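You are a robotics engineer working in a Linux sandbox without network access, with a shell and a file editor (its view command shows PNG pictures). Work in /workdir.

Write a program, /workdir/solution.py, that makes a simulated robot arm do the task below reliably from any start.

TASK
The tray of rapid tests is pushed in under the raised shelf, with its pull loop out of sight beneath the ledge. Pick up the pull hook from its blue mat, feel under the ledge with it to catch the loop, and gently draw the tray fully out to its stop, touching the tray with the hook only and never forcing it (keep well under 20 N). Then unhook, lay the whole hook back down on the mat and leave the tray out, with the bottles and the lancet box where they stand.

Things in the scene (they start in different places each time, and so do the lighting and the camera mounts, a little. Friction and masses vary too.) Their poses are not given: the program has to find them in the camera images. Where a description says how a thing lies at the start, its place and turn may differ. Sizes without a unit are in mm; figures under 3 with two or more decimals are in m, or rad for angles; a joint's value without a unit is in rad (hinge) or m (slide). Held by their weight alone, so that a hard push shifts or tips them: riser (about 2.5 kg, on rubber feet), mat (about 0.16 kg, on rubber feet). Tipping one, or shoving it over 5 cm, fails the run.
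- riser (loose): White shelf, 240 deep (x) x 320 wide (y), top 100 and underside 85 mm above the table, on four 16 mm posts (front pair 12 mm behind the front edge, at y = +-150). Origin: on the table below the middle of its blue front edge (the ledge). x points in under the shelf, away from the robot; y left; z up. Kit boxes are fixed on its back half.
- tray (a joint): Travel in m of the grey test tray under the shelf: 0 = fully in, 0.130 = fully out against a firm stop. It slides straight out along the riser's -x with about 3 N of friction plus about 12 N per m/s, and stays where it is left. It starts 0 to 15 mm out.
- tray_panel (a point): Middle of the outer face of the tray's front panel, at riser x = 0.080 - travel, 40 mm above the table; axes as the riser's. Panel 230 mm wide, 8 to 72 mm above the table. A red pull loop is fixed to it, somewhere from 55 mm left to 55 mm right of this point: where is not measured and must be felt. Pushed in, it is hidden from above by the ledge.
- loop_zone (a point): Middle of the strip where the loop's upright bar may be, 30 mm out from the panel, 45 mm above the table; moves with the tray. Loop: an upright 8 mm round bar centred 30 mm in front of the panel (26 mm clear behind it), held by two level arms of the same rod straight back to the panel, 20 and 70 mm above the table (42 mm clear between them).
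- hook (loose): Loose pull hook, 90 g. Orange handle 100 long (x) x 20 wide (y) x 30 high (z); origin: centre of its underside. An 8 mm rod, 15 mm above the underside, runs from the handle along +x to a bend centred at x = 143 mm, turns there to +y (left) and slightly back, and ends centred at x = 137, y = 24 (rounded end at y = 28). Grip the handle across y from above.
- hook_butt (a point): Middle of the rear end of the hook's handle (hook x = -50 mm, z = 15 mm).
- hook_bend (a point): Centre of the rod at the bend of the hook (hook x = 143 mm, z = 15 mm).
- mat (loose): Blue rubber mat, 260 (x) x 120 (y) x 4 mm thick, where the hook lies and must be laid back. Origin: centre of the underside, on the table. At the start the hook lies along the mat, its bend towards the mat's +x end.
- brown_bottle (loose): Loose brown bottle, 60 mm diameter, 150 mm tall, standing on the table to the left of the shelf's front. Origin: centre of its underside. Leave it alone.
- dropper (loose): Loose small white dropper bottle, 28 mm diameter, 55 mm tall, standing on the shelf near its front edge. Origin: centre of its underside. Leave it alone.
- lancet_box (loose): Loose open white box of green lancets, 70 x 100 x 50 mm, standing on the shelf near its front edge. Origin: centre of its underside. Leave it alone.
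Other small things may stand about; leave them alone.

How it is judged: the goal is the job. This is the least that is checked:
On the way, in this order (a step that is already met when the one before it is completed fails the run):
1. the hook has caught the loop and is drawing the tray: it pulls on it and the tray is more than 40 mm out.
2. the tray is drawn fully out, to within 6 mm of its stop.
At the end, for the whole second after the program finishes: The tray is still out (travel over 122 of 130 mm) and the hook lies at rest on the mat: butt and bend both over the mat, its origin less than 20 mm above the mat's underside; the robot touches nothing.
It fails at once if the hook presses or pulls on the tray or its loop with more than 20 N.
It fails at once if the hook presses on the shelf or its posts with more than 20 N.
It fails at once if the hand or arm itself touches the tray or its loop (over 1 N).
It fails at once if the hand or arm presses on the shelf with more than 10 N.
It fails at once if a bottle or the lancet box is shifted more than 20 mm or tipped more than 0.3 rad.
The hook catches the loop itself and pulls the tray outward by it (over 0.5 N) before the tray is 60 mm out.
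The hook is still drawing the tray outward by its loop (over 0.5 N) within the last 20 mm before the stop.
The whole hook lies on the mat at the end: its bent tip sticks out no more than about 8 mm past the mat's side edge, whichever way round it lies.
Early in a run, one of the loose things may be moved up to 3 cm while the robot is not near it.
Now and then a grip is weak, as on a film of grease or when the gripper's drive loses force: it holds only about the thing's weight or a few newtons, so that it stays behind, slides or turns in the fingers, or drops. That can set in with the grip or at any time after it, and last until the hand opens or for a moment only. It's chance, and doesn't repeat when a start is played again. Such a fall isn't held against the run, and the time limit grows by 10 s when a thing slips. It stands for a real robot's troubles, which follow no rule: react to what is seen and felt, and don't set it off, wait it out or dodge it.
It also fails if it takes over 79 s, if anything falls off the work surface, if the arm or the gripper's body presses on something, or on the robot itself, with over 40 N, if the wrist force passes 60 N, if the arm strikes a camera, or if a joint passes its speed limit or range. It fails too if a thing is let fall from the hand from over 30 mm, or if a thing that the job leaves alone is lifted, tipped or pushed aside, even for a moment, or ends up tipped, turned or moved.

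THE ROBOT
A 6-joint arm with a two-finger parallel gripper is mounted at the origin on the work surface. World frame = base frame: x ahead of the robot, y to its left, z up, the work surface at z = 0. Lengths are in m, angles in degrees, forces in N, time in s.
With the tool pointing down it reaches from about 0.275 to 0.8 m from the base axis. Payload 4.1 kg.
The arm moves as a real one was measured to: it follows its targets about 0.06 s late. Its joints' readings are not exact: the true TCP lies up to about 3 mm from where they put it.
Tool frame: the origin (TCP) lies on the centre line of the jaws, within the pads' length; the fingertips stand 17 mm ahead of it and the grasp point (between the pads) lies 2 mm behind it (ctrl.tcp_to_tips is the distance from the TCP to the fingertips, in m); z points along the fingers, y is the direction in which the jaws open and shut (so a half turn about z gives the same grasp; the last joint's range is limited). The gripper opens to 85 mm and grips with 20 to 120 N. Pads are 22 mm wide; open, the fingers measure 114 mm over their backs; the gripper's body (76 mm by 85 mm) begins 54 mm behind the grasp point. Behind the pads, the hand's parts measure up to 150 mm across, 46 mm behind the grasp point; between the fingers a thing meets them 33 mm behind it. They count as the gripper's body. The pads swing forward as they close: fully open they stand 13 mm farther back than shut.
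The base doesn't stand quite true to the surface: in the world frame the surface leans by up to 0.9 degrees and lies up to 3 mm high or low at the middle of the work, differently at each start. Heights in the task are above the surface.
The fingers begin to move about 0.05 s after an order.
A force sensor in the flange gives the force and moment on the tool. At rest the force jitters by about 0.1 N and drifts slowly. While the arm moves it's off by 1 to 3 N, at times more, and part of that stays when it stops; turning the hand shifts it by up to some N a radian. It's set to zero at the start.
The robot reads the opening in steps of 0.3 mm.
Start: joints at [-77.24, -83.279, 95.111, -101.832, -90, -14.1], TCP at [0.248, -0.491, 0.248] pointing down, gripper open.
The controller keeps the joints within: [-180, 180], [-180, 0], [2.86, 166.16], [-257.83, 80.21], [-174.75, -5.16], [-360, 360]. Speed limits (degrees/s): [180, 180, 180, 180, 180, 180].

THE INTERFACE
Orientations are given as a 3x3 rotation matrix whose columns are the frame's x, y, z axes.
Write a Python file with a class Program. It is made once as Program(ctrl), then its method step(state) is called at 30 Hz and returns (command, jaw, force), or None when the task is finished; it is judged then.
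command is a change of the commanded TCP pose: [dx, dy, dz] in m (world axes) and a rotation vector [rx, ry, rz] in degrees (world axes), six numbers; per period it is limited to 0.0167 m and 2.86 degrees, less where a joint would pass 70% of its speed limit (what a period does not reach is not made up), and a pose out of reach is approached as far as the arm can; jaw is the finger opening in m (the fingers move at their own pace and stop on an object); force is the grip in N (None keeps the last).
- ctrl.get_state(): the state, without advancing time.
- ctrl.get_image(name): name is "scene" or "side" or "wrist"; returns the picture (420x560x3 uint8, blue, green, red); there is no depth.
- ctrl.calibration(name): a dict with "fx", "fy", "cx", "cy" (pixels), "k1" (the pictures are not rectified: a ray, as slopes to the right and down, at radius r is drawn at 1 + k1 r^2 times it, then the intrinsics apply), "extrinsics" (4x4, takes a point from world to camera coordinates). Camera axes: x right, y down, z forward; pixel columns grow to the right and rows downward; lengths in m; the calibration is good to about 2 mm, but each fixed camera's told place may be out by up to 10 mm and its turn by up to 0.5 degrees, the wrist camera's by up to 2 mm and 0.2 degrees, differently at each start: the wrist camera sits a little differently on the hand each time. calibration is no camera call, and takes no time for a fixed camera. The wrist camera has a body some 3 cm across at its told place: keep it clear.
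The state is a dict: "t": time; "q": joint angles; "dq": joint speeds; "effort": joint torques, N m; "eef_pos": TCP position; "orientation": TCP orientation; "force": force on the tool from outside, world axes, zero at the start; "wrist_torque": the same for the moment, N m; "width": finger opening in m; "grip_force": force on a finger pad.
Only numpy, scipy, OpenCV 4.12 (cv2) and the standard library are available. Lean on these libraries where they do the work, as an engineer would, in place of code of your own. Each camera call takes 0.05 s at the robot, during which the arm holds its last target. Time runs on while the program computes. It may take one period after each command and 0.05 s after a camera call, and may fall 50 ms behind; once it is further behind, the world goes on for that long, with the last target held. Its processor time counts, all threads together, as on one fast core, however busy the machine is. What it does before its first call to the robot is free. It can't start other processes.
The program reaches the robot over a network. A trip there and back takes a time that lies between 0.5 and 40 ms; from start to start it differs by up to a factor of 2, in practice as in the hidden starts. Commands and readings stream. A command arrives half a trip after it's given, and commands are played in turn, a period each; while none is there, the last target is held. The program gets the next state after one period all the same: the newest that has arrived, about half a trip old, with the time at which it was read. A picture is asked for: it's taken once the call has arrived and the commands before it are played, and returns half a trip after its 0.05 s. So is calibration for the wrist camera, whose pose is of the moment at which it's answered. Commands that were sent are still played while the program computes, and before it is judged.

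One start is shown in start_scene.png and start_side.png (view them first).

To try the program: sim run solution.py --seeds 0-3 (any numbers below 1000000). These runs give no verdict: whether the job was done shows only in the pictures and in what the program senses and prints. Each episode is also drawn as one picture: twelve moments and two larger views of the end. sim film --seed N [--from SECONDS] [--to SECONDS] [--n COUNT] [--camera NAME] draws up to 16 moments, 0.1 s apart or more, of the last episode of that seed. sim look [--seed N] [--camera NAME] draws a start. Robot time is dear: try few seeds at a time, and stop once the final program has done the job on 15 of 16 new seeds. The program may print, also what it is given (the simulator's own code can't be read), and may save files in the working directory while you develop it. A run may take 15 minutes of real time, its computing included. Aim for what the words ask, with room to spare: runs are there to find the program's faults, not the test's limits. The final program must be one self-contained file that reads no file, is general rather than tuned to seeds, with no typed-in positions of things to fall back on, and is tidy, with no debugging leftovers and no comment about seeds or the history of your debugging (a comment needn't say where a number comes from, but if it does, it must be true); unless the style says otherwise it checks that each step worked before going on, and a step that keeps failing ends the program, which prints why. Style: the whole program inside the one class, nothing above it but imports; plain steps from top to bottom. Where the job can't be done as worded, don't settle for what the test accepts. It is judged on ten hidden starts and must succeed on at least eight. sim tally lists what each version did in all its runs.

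View /workdir/start_scene.png

View /workdir/start_side.png

```bash
cd /workdir; ls -la; sim --help; sim run --help; sim look --help; sim film --help; nproc; python3 -c "import cv2,scipy,numpy;print(cv2.__version__,scipy.__version__,numpy.__version__)"
```

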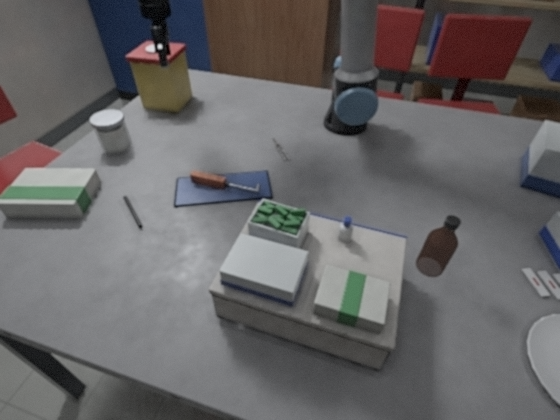

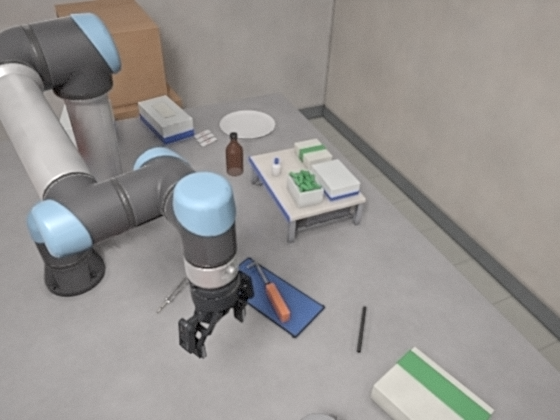

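```text
total 600
drwxr-xr-x  3 agent agent   4096 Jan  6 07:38 .
drwxr-xr-x 23 root  root    4096 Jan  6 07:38 ..
drwxr-xr-x  2 agent agent   4096 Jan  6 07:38 pics
-rw-r--r--  1 agent agent 294038 Jan  1  1970 start_scene.png
-rw-r--r--  1 agent agent 306731 Jan  1  1970 start_side.png
usage: sim [-h] {run,look,film,tally} ...

positional arguments:
  {run,look,film,tally}

options:
  -h, --help            show this help message and exit
usage: sim run [-h] [--seeds SEEDS] [--film] program

positional arguments:
  program

options:
  -h, --help     show this help message and exit
  --seeds SEEDS
  --film
usage: sim look [-h] [--seed SEED] [--camera CAMERA]

options:
  -h, --help       show this help message and exit
  --seed SEED
  --camera CAMERA
usage: sim film [-h] [--seed SEED] [--from START] [--to STOP] [--n N]
                [--camera CAMERA]

options:
  -h, --help       show this help message and exit
  --seed SEED
  --from START
  --to STOP
  --n N
  --camera CAMERA
4
4.12.0 1.16.1 2.3.5
```

```bash
cd /workdir; for s in 0 1 2 3 4 5; do sim look --seed $s; done; sim look --seed 0 --camera wrist; sim look --seed 0 --camera side; ls -la pics; sim tally
```

```text
picture: /workdir/pics/look_1.png
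picture: /workdir/pics/look_2.png
picture: /workdir/pics/look_3.png
picture: /workdir/pics/look_4.png
picture: /workdir/pics/look_5.png
picture: /workdir/pics/look_6.png
picture: /workdir/pics/look_7.png
picture: /workdir/pics/look_8.png
total 2368
drwxr-xr-x 2 agent agent   4096 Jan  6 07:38 .
drwxr-xr-x 3 agent agent   4096 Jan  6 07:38 ..
-rw-r--r-- 1 agent agent 291021 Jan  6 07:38 look_1.png
-rw-r--r-- 1 agent agent 292905 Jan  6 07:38 look_2.png
-rw-r--r-- 1 agent agent 293002 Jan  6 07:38 look_3.png
-rw-r--r-- 1 agent agent 284113 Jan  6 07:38 look_4.png
-rw-r--r-- 1 agent agent 294094 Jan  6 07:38 look_5.png
-rw-r--r-- 1 agent agent 291039 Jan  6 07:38 look_6.png
-rw-r--r-- 1 agent agent 332125 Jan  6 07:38 look_7.png
-rw-r--r-- 1 agent agent 317816 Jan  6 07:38 look_8.png
no runs yet
```

```bash
cd /workdir; python3 -c "
import cv2,numpy as np
im=[cv2.imread(f'pics/look_{i}.png') for i in range(1,9)]
im.append(im[0]*0)
cv2.imwrite('m.png',np.vstack([np.hstack(im[i:i+3]) for i in (0,3,6)]))"
cat > probe0.py <<'E'
import numpy as np, cv2, pickle, time
class Program:
    def __init__(s,ctrl):
        s.c=ctrl
        np.set_printoptions(precision=4,suppress=True)
        st=ctrl.get_state(); print(st, ctrl.tcp_to_tips, [a for a in dir(ctrl) if a[0]!='_'])
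        for n in ['scene','side','wrist']:
            k=ctrl.calibration(n); print(n,k); print(np.linalg.inv(k['extrinsics']))
        T=np.eye(4);T[:3,:3]=st['orientation'];T[:3,3]=st['eef_pos']
        print(np.linalg.inv(T)@np.linalg.inv(k['extrinsics']))
    def step(s,st): return None
E
sim run probe0.py --seeds 0
```

View /workdir/m.png

```text
seed 0: ran (1.31 s)
  peaks (forces smoothed over 0.04 s; joint_speed as a share of its limit): {'wrist_N': 0.02, 'joint_speed': 0.0}
  printed:
    {'t': 0.0, 'q': array([ -77.2414,  -83.2801,   95.1128, -101.8316,  -90.0002,  -14.103 ]), 'dq': array([ 0.0947, -0.0345, -0.1772, -0.0715, -0.1419, -0.0043]), 'effort': array([ -0.1554, -27.6429, -22.7376,  -2.5525,  -0.0031,   0.0072]), 'eef_pos': array([ 0.2485, -0.4906,  0.2483]), 'orientation': array([[ 0.4518, -0.8921, -0.    ],
           [-0.8921, -0.4518,  0.    ],
           [-0.    , -0.    , -1.    ]]), 'force': array([0., 0., 0.]), 'wrist_torque': array([-0.0001, -0.0008,  0.0005]), 'grip_force': 0.0, 'width': 0.085475} 0.017 ['IKError', 'calibration', 'get_image', 'get_state', 'tcp_to_tips']
    scene {'fx': 342.1854136510099, 'fy': 342.1854136510099, 'cx': 279.1764992983006, 'cy': 212.55402538851365, 'k1': -0.008176184141862011, 'extrinsics': array([[-0.3102,  0.9505,  0.0181,  0.2175],
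           [ 0.6952,  0.2398, -0.6776, -0.306 ],
           [-0.6484, -0.1976, -0.7352,  1.1817],
           [ 0.    ,  0.    ,  0.    ,  1.    ]])}
    [[-0.3102  0.6952 -0.6484  1.0464]
     [ 0.9505  0.2398 -0.1976  0.1002]
     [ 0.0181 -0.6776 -0.7352  0.6575]
     [ 0.      0.      0.      1.    ]]
    side {'fx': 453.4596628204562, 'fy': 453.4596628204562, 'cx': 273.97295104189465, 'cy': 210.11099019176376, 'k1': -0.02988391346934599, 'extrinsics': array([[ 0.9107, -0.413 , -0.0006, -0.5327],
           [-0.2565, -0.5646, -0.7845,  0.172 ],
           [ 0.3236,  0.7146, -0.6201,  1.1812],
           [ 0.    ,  0.    ,  0.    ,  1.    ]])}
    [[ 0.9107 -0.2565  0.3236  0.147 ]
     [-0.413  -0.5646  0.7146 -0.967 ]
     [-0.0006 -0.7845 -0.6201  0.8671]
     [ 0.      0.      0.      1.    ]]
    wrist {'fx': 356.17180022777126, 'fy': 356.17180022777126, 'cx': 278.76070967752673, 'cy': 210.3522709902144, 'k1': -0.059805432883140705, 'extrinsics': array([[-0.8922, -0.4517, -0.0005,  0.0025],
           [-0.4284,  0.8458,  0.318 ,  0.4798],
           [-0.1432,  0.284 , -0.9481,  0.5559],
           [ 0.    ,  0.    ,  0.    ,  1.    ]])}
    [[-0.8922 -0.4284 -0.1432  0.2874]
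     [-0.4517  0.8458  0.284  -0.5625]
     [-0.0005  0.318  -0.9481  0.3745]
     [ 0.      0.      0.      1.    ]]
    [[-0.0002 -0.9481 -0.318   0.0817]
     [ 1.     -0.     -0.0006 -0.0022]
     [ 0.0005 -0.318   0.9481 -0.1262]
     [ 0.      0.      0.      1.    ]]
1 run
```

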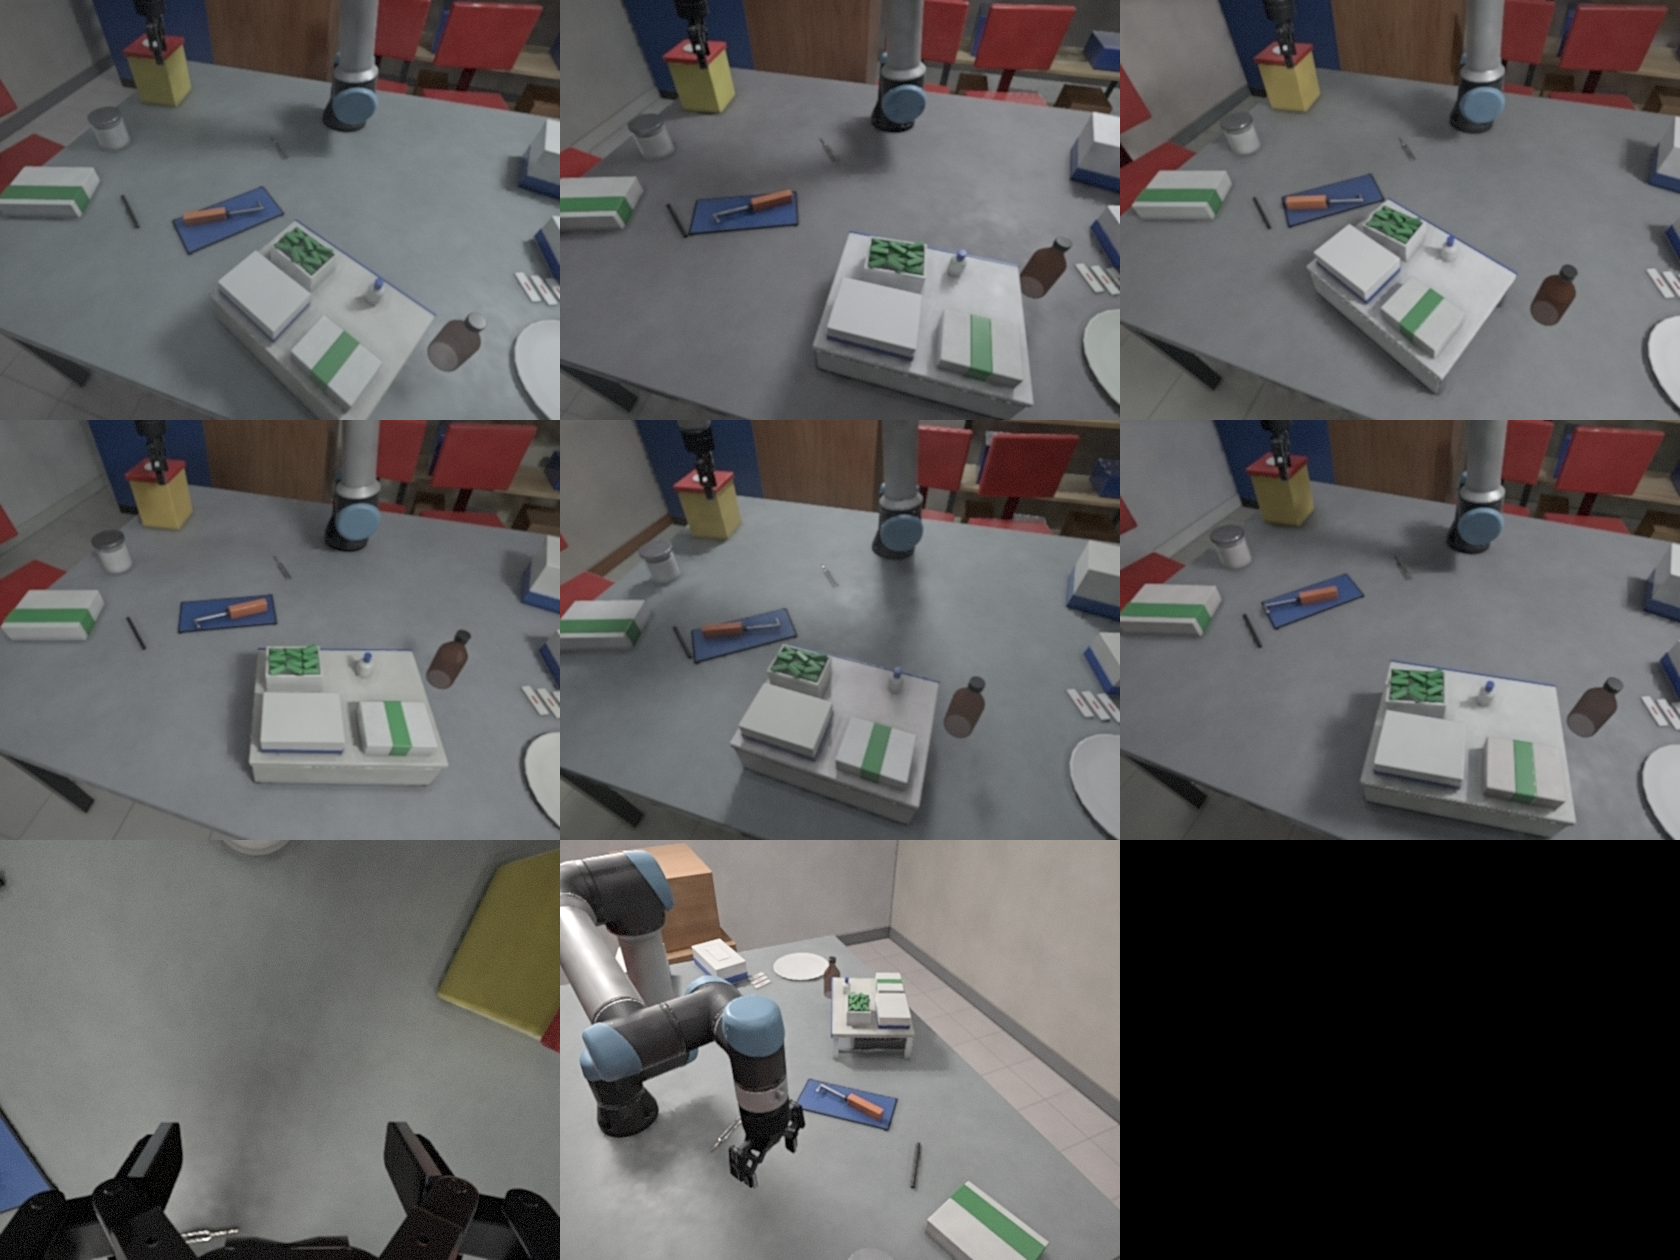

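```bash
cd /workdir; mkdir -p d; cat > probe1.py <<'E'
import numpy as np, cv2, pickle, time, os
from scipy.spatial.transform import Rotation as Ro
class Program:
    def __init__(s,ctrl):
        s.c=ctrl; s.st=ctrl.get_state(); s.p=s.st['eef_pos'].copy(); s.R=s.st['orientation'].copy()
        s.g=s.run(); s.jaw=.085; s.log=[]; s.pics=[]
    def step(s,st):
        s.st=st; s.log.append((dict(st),s.p.copy()))
        r=next(s.g,None)
        if r is None: pickle.dump((s.log,s.pics),open(f'd/p1_{len(os.listdir("d"))}.pk','wb'))
        return r
    def snap(s,n):
        im=s.c.get_image(n); k=s.c.calibration(n); s.pics.append((n,im,k,dict(s.st))); return im,k
    def go(s,p,R,T):
        p0=s.p.copy();R0=s.R.copy(); rv=Ro.from_matrix(R@R0.T).as_rotvec(); n=int(T*30); u0=0
        for i in range(1,n+1):
            t=i/n; u=t*t*(3-2*t); d=(np.array(p)-p0)*(u-u0); s.p=s.p+d
            yield np.r_[d,np.degrees(rv)*(u-u0)],s.jaw,None
            u0=u
        s.R=R
        for i in range(10): yield np.zeros(6),s.jaw,None
    def down(s,yaw):
        c,n=np.cos(yaw),np.sin(yaw); return np.array([[-c,-n,0],[-n,c,0],[0,0,-1.]])
    def run(s):
        s.snap('scene'); s.snap('side')
        yield from s.go([.42,-.25,.25],s.down(np.pi/2),2)
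        s.snap('wrist')
        yield from s.go([.50,.03,.33],s.down(0),2.2)
        s.snap('wrist'); s.snap('scene'); s.snap('side')
        yield from s.go([.42,.03,.25],Ro.from_rotvec([0,-.45,0]).as_matrix()@s.down(0),1.2)
        s.snap('wrist'); s.snap('scene')
E
sim run probe1.py --seeds 0-3; ls d; cat > v1.py <<'E'
import pickle,glob,cv2,numpy as np
rows=[]
for f in sorted(glob.glob('d/p1_*')):
    log,p=pickle.load(open(f,'rb')); rows.append(np.hstack([x[1] for x in p if x[0]=='wrist']))
    print(log[-1][0]['eef_pos']-log[-1][1], log[-1][0]['q'],log[-1][0]['force'])
cv2.imwrite('m.png',np.vstack(rows))
E
python3 v1.py
```

View /workdir/m.png

```text
seed 0: ran (8.21 s)
  peaks (forces smoothed over 0.04 s; joint_speed as a share of its limit): {'wrist_N': 0.76, 'joint_speed': 0.47}
seed 1: ran (8.22 s)
  peaks (forces smoothed over 0.04 s; joint_speed as a share of its limit): {'wrist_N': 0.76, 'joint_speed': 0.47}
seed 2: ran (8.25 s)
  peaks (forces smoothed over 0.04 s; joint_speed as a share of its limit): {'wrist_N': 0.77, 'joint_speed': 0.47}
seed 3: ran (8.21 s)
  peaks (forces smoothed over 0.04 s; joint_speed as a share of its limit): {'wrist_N': 0.77, 'joint_speed': 0.47}
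seed 0 drawn, picture: /workdir/pics/film_5_0.png
seed 1 drawn, picture: /workdir/pics/film_5_1.png
seed 2 drawn, picture: /workdir/pics/film_5_2.png
seed 3 drawn, picture: /workdir/pics/film_5_3.png
4 run
p1_0.pk
p1_1.pk
p1_2.pk
p1_3.pk
[-7.75124841e-06  9.64740636e-06  1.44375088e-05] [ -20.06544035 -116.49905012  131.85133965 -129.75775186  -81.41271903
  161.79411402] [-0.59758177 -1.99452045  0.24933826]
[-2.29904934e-05 -2.37532366e-05  1.95674573e-05] [ -20.06681545 -116.50042522  131.84996455 -129.75362657  -81.41890697
  161.79480157] [-2.92967063 -0.87287785 -0.83989692]
[ 1.60737197e-05 -7.00117522e-06  2.76755099e-05] [ -20.0633777  -116.49492482  131.8479019  -129.76050206  -81.41753187
  161.79823932] [  3.45103118 -10.35836672   2.47133081]
[-1.73456722e-05  3.63486000e-06 -1.00436942e-05] [ -20.06269015 -116.49698747  131.8520272  -129.75775186  -81.41890697
  161.79480157] [-6.60656111  3.26051638 -2.13384526]
```

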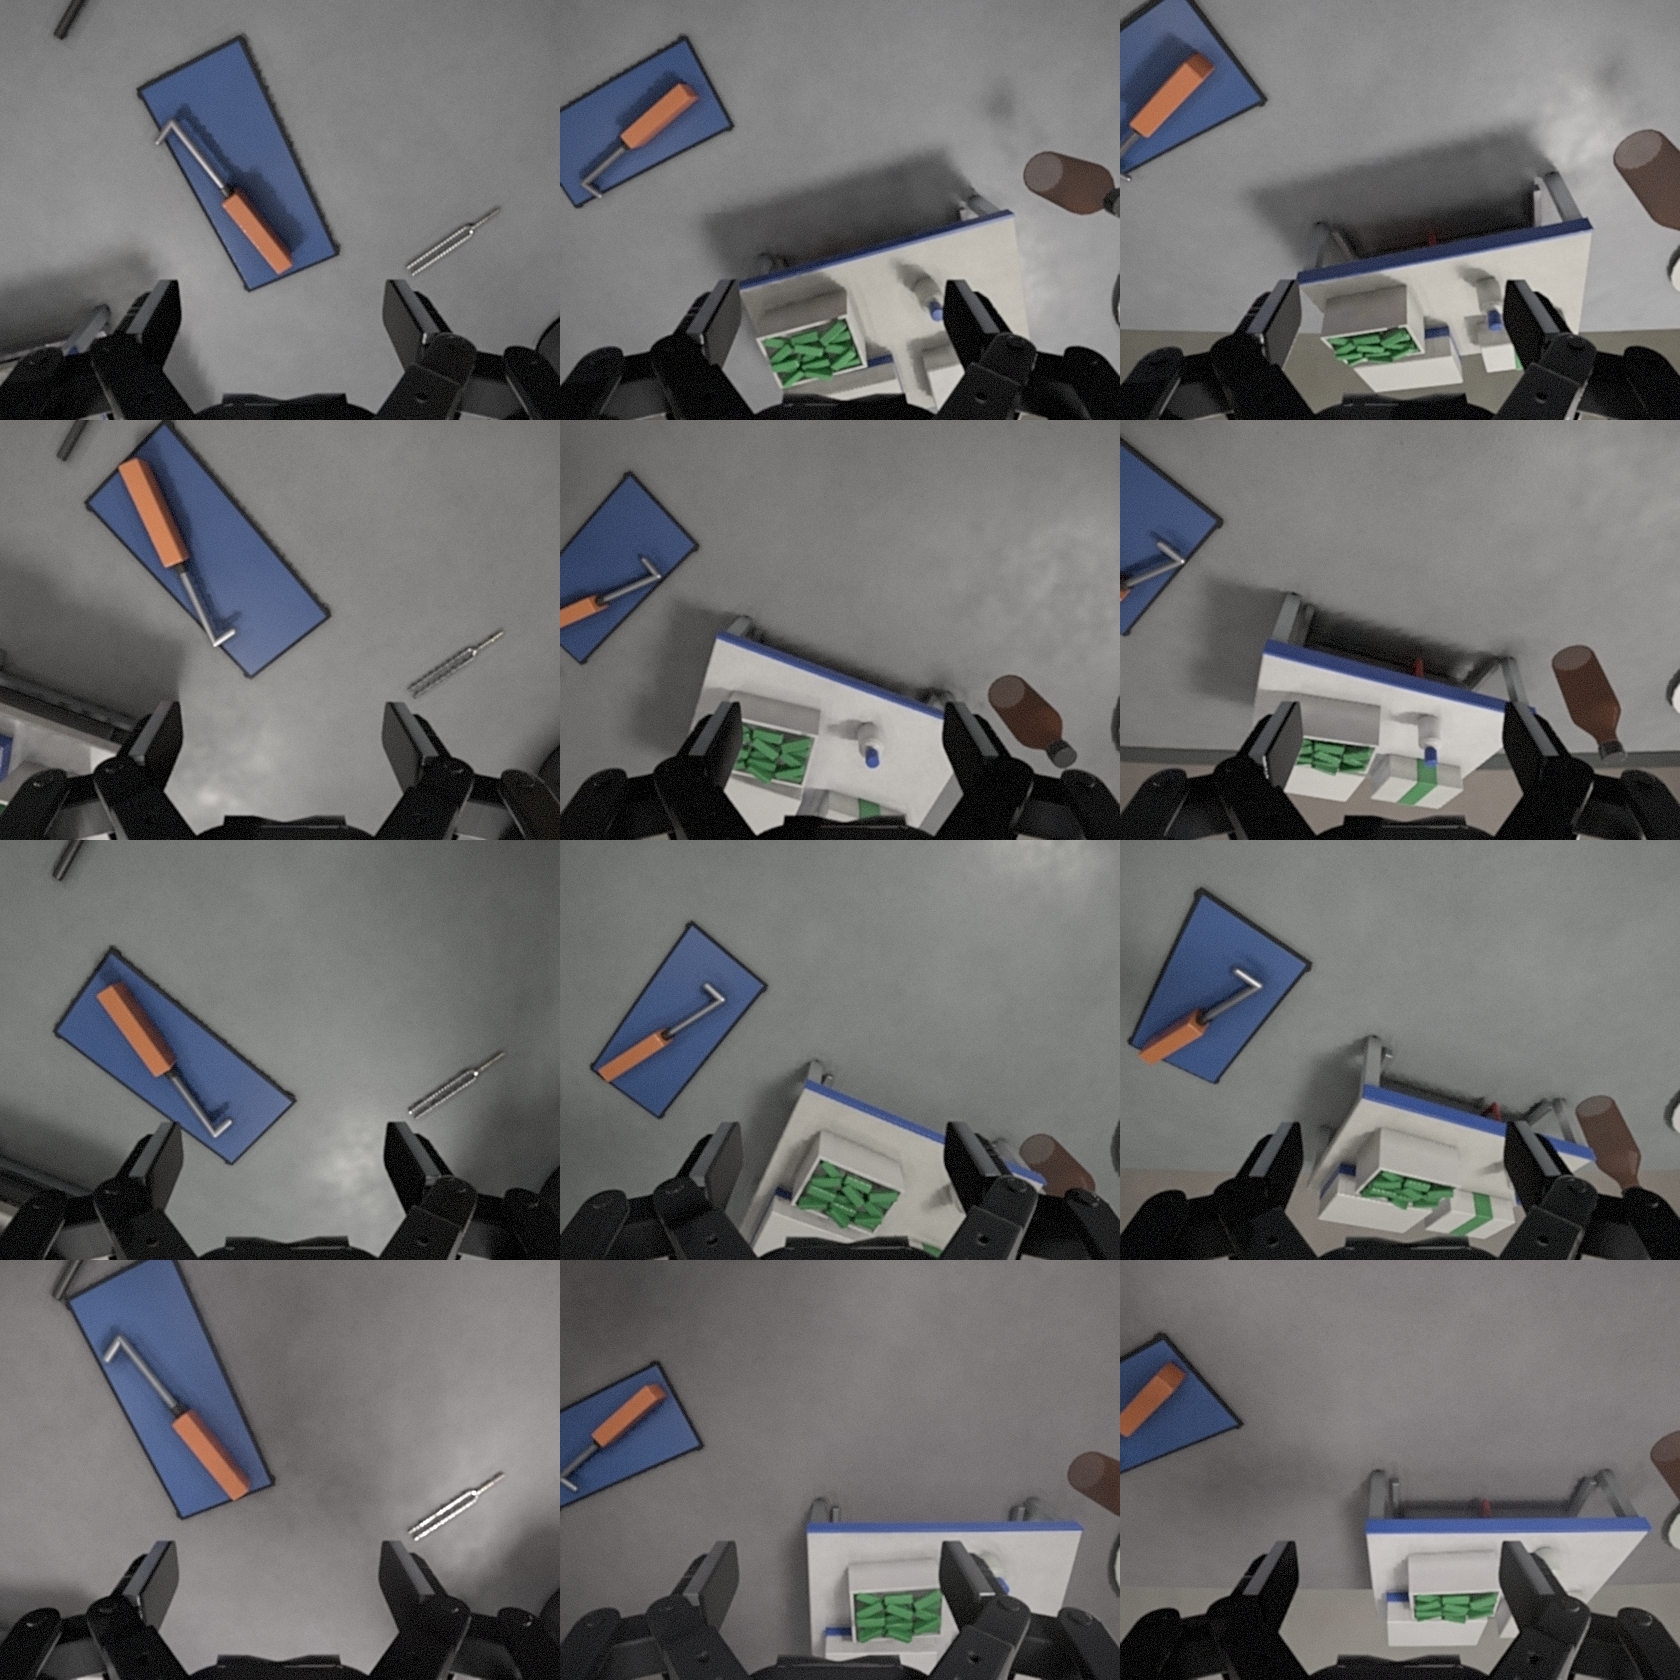

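```bash
cd /workdir; python3 -c "import matplotlib; print(matplotlib.__version__)"; cat > v2.py <<'E'
import pickle,glob,cv2,numpy as np
def proj(k,P):
    c=P@k['extrinsics'][:3,:3].T+k['extrinsics'][:3,3]; s=c[...,:2]/c[...,2:]
    s=s*(1+k['k1']*(s**2).sum(-1,keepdims=True)); return s*[k['fx'],k['fy']]+[k['cx'],k['cy']]
X,Y=np.meshgrid(np.arange(.25,.9,.0015),np.arange(.4,-.5,-.0015))
rows=[]
for f in sorted(glob.glob('d/p1_*')):
    log,p=pickle.load(open(f,'rb')); r=[]
    for i in (0,1,3):
        n,im,k,st=p[i]; uv=proj(k,np.dstack([X,Y,X*0+.1])).astype('f4'); r.append(cv2.remap(im,uv,None,1))
    rows.append(np.hstack(r))
    np.set_printoptions(precision=2,suppress=True,linewidth=200)
    if f.endswith('2.pk'):
      for st,c in log[::4]: print(round(st['t'],2),st['force'],st['wrist_torque']*10,(c-st['eef_pos'])*1000)
cv2.imwrite('m.png',np.vstack(rows[:3]))
E
python3 v2.py
```

View /workdir/m.png

```text
0.0 [0. 0. 0.] [-0.   -0.01  0.01] [0. 0. 0.]
0.25 [-0.49 -0.63 -0.52] [-0.72  0.59  0.03] [1.47 2.08 0.03]
0.38 [-1.31 -0.17  0.65] [-0.35  0.38 -0.04] [3.31 4.61 0.11]
0.52 [-0.37 -0.07 -1.13] [-0.28  0.38 -0.05] [4.79 6.72 0.11]
0.65 [-0.49  1.17  0.33] [-0.23  0.05 -0.09] [5.98 8.4  0.09]
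0.78 [-1.41  0.36  0.28] [-0.06  0.14  0.07] [6.88 9.71 0.07]
0.92 [ 0.29 -1.2  -1.82] [-0.33 -0.1   0.01] [ 7.51 10.61  0.07]
1.05 [ 0.94 -0.21 -0.35] [-0.16 -0.21 -0.03] [ 7.86 11.11  0.05]
1.18 [ 1.57 -0.5  -0.33] [ 0.13 -0.32  0.  ] [ 7.92 11.19  0.06]
1.32 [-0.18 -0.07 -1.38] [ 0.2  -0.44  0.07] [ 7.71 10.9   0.04]
1.45 [ 1.58 -2.07 -0.74] [-0.24 -0.54 -0.08] [ 7.21 10.19  0.02]
1.58 [2.52 0.39 0.08] [ 0.05 -1.03 -0.05] [6.46 9.1  0.04]
1.72 [ 3.17  0.87 -0.85] [ 0.05 -1.04 -0.03] [5.38 7.61 0.01]
1.85 [ 3.38 -1.15 -0.79] [-0.04 -1.15  0.01] [4.05 5.71 0.01]
1.98 [ 3.07 -0.94 -0.57] [ 0.21 -1.22  0.05] [ 2.44  3.43 -0.01]
2.12 [ 2.04 -0.78 -0.48] [ 0.14 -0.96 -0.07] [ 0.51  0.74 -0.02]
2.25 [ 2.16 -0.63 -0.88] [-0.31 -0.71  0.  ] [-0.04 -0.04 -0.02]
2.38 [ 2.19 -0.74 -1.07] [-0.21 -0.51  0.15] [-0.01 -0.   -0.  ]
2.59 [ 2.15 -0.9  -1.03] [-0.53 -0.61  0.02] [0.19 0.68 0.2 ]
2.73 [ 2.62 -1.42 -1.74] [-1.05 -0.59  0.08] [0.95 3.28 0.99]
2.86 [ 2.38 -2.17 -0.18] [-0.93 -0.69  0.13] [1.61 5.58 1.64]
2.99 [ 2.8  -3.48 -0.47] [-0.86 -0.79 -0.11] [2.14 7.5  2.17]
3.12 [ 3.58 -2.96 -1.27] [-1.47 -1.03 -0.12] [2.57 9.07 2.58]
3.26 [ 4.94 -2.5  -0.21] [-1.04 -1.16  0.02] [ 2.9  10.28  2.92]
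3.39 [ 2.87 -4.44 -0.03] [-1.35 -1.19  0.05] [ 3.15 11.15  3.18]
3.52 [ 5.86 -4.32 -1.49] [-1.53 -1.58  0.16] [ 3.3  11.68  3.33]
3.66 [ 4.2  -6.4  -1.29] [-1.99 -1.74  0.17] [ 3.34 11.84  3.36]
3.79 [ 5.05 -7.65  0.01] [-2.24 -1.64  0.22] [ 3.29 11.67  3.3 ]
3.92 [ 3.93 -6.7  -0.89] [-2.21 -1.43  0.28] [ 3.14 11.16  3.14]
4.06 [ 5.2  -8.38  1.49] [-2.37 -1.58  0.41] [ 2.89 10.29  2.91]
4.19 [  5.61 -10.16  -0.09] [-2.69 -1.53  0.41] [2.55 9.06 2.56]
4.33 [ 2.95 -9.26 -0.21] [-2.93 -1.23  0.43] [2.13 7.5  2.12]
4.46 [ 5.41 -9.35 -0.48] [-3.15 -1.64  0.66] [1.58 5.59 1.57]
4.59 [  4.18 -10.2   -0.9 ] [-3.18 -1.21  0.44] [0.94 3.31 0.89]
4.72 [  3.93 -10.07  -0.13] [-3.03 -1.4   0.61] [0.19 0.72 0.18]
4.86 [  3.57 -10.93  -0.85] [-3.65 -1.22  0.57] [-0.02 -0.06  0.  ]
4.99 [  3.69 -10.97  -0.73] [-3.68 -1.25  0.72] [-0.02 -0.   -0.01]
5.31 [  4.36 -10.88  -1.05] [-3.53 -1.82  0.69] [-0.67  0.06 -0.65]
5.44 [  4.29 -11.23   0.82] [-3.87 -1.85  0.55] [-3.11  0.07 -2.88]
5.58 [  4.13 -10.31   1.13] [-3.51 -1.2   0.43] [-4.81  0.06 -4.6 ]
5.71 [  5.53 -11.93   1.83] [-3.78 -0.02  0.26] [-5.84  0.03 -5.73]
5.84 [  5.29 -11.45   0.57] [-3.64  1.31  0.1 ] [-6.25  0.03 -6.22]
5.97 [  4.43 -10.93   2.5 ] [-3.56  2.9  -0.21] [-6.04  0.01 -6.06]
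6.11 [  3.69 -10.15   2.02] [-3.76  4.25 -0.51] [-5.24 -0.   -5.28]
6.24 [  2.16 -10.52   1.55] [-3.6   5.61 -0.79] [-3.84 -0.02 -3.89]
6.38 [  4.06 -10.59   1.5 ] [-3.64  6.17 -0.75] [-1.8  -0.03 -1.83]
6.51 [  2.62 -10.66   2.37] [-3.48  6.05 -0.93] [ 0.07  0.   -0.03]
6.64 [  3.52 -10.46   2.63] [-3.52  5.59 -0.86] [ 0.01  0.01 -0.02]
6.78 [  3.45 -10.36   2.47] [-3.49  5.72 -0.84] [-0.02  0.01 -0.03]
Traceback (most recent call last):
  File "<string>", line 1, in <module>
    import matplotlib; print(matplotlib.__version__)
    ^^^^^^^^^^^^^^^^^
ModuleNotFoundError: No module named 'matplotlib'
```

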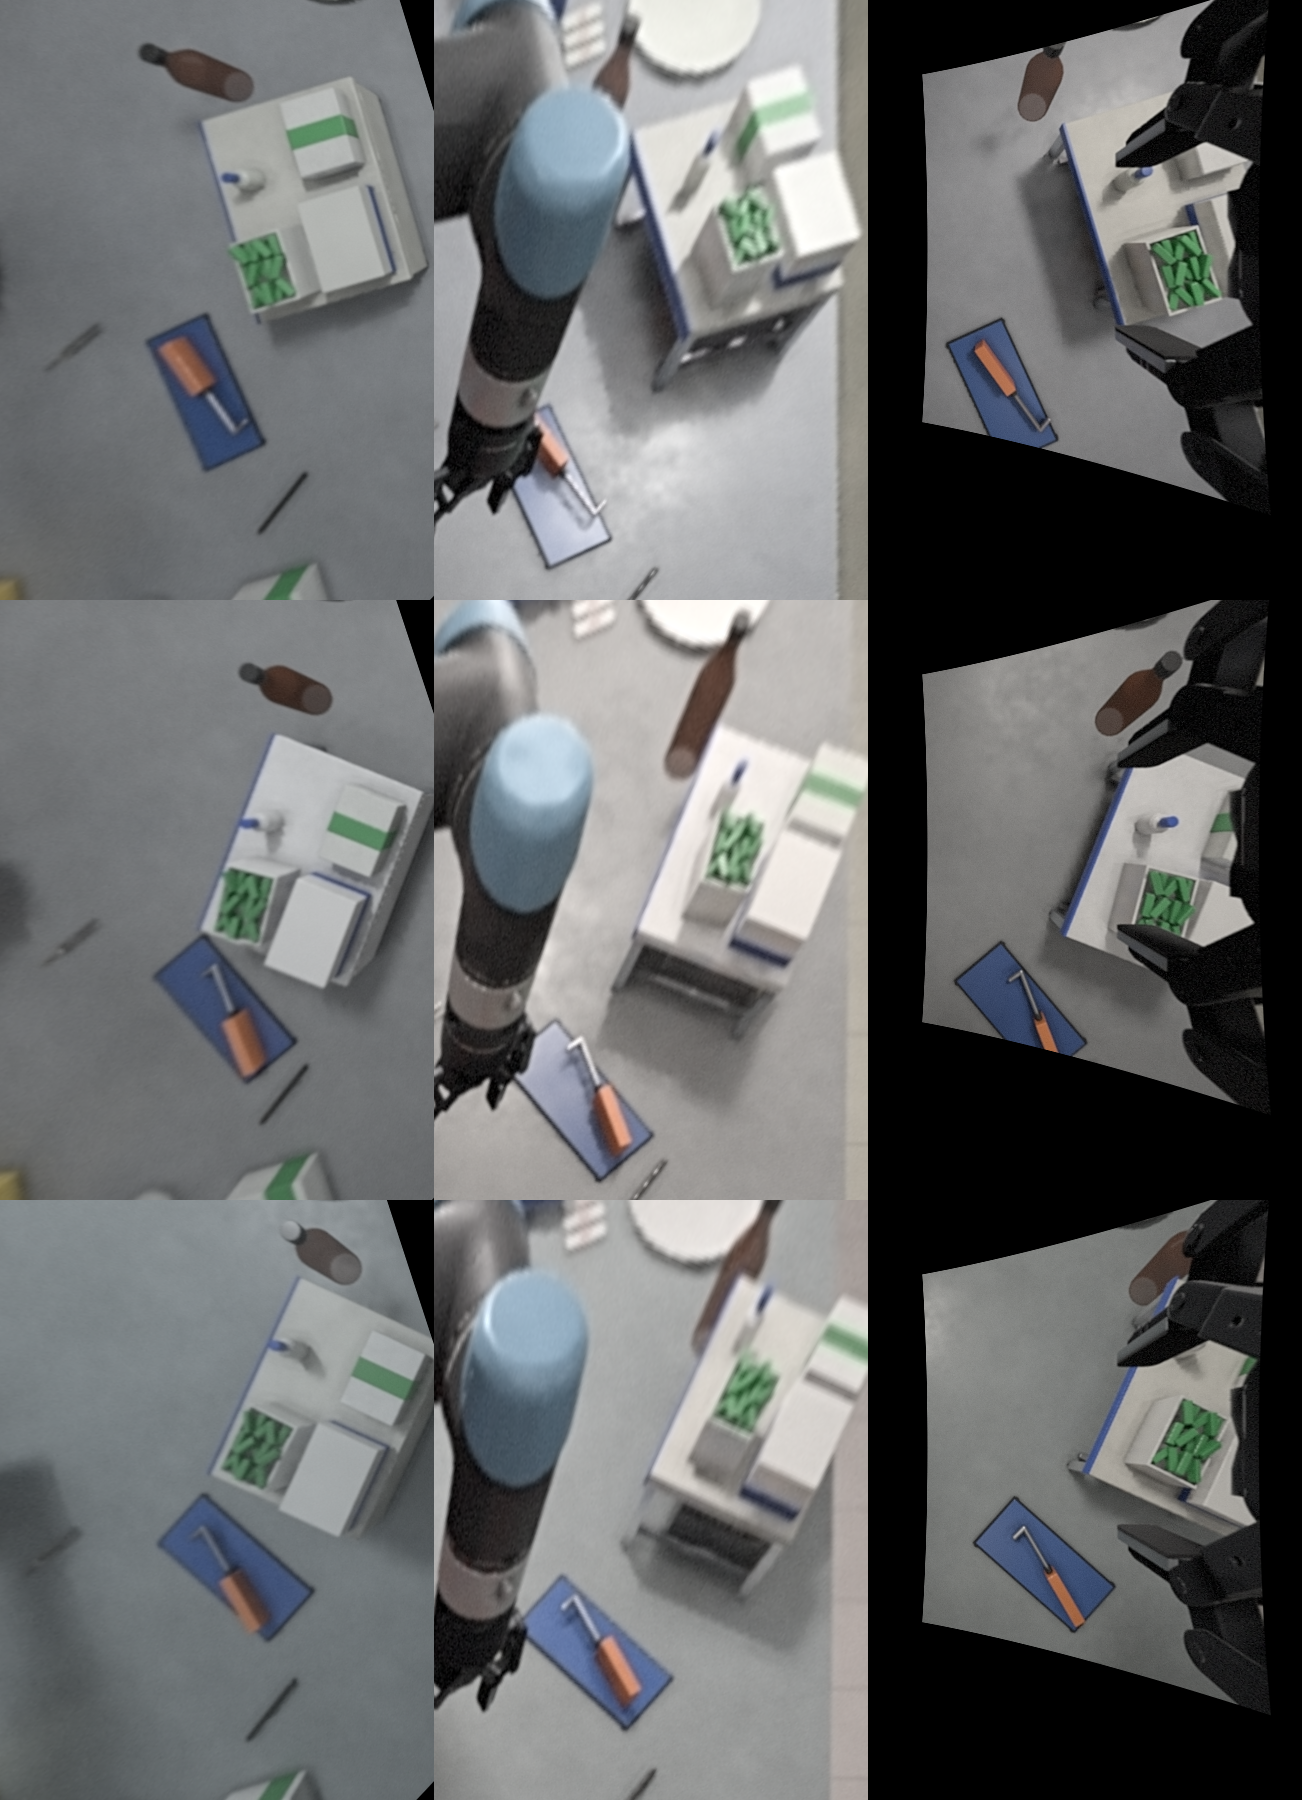

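```bash
cd /workdir; cat > v3.py <<'E'
import pickle,glob,cv2,numpy as np
rows=[]
for f in sorted(glob.glob('d/p1_*'))[:4]:
    log,p=pickle.load(open(f,'rb')); r=[]
    for i in (0,2,3):
        im=p[i][1]; g=cv2.GaussianBlur(im,(0,0),.8).astype('f4'); med=np.median(im[::8,::8].reshape(-1,3),0); g/=med
        B,G,R=cv2.split(g); s=B+G+R+.5
        o=np.dstack([(B-R)/s,(G-np.maximum(B,R))/s,(R-np.maximum(B,G))/s])
        r.append(np.clip(o*800,0,255).astype('u1')); print(med,o.reshape(-1,3).max(0))
    rows.append(np.hstack(r))
cv2.imwrite('m.png',np.vstack(rows[:3]))
log,p=pickle.load(open('d/p1_3.pk','rb'))
a=cv2.resize(p[3][1][220:320,230:540],None,fx=5,fy=5,interpolation=cv2.INTER_CUBIC)
log,p=pickle.load(open('d/p1_1.pk','rb'))
b=cv2.resize(p[2][1][20:260,40:350],None,fx=5,fy=5,interpolation=cv2.INTER_CUBIC)
cv2.imwrite('m2.png',np.vstack([a,b]))
E
python3 v3.py
```

View /workdir/m.png

View /workdir/m2.png

```text
[112. 111. 108.] [0.20591862 0.14464885 0.30177614]
[127. 124. 125.] [0.16608311 0.02050903 0.17291598]
[126. 125. 126.] [0.20258537 0.2601171  0.15914135]
[111. 111. 109.] [0.22280487 0.13983323 0.2830574 ]
[123. 124. 125.] [0.18358843 0.10897862 0.16932043]
[116. 118. 119.] [0.23021038 0.19904456 0.16229126]
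[109. 107. 103.] [0.19340147 0.10354472 0.33374083]
[116. 115. 113.] [0.2030774  0.02223703 0.1707268 ]
[119. 120. 118.] [0.21032612 0.216931   0.17015685]
[101.  99. 100.] [0.24651298 0.15659764 0.32961923]
[125. 120. 124.] [0.1692679  0.01581706 0.15613534]
[110.  109.  112.5] [0.24113382 0.20598847 0.1706782 ]
```

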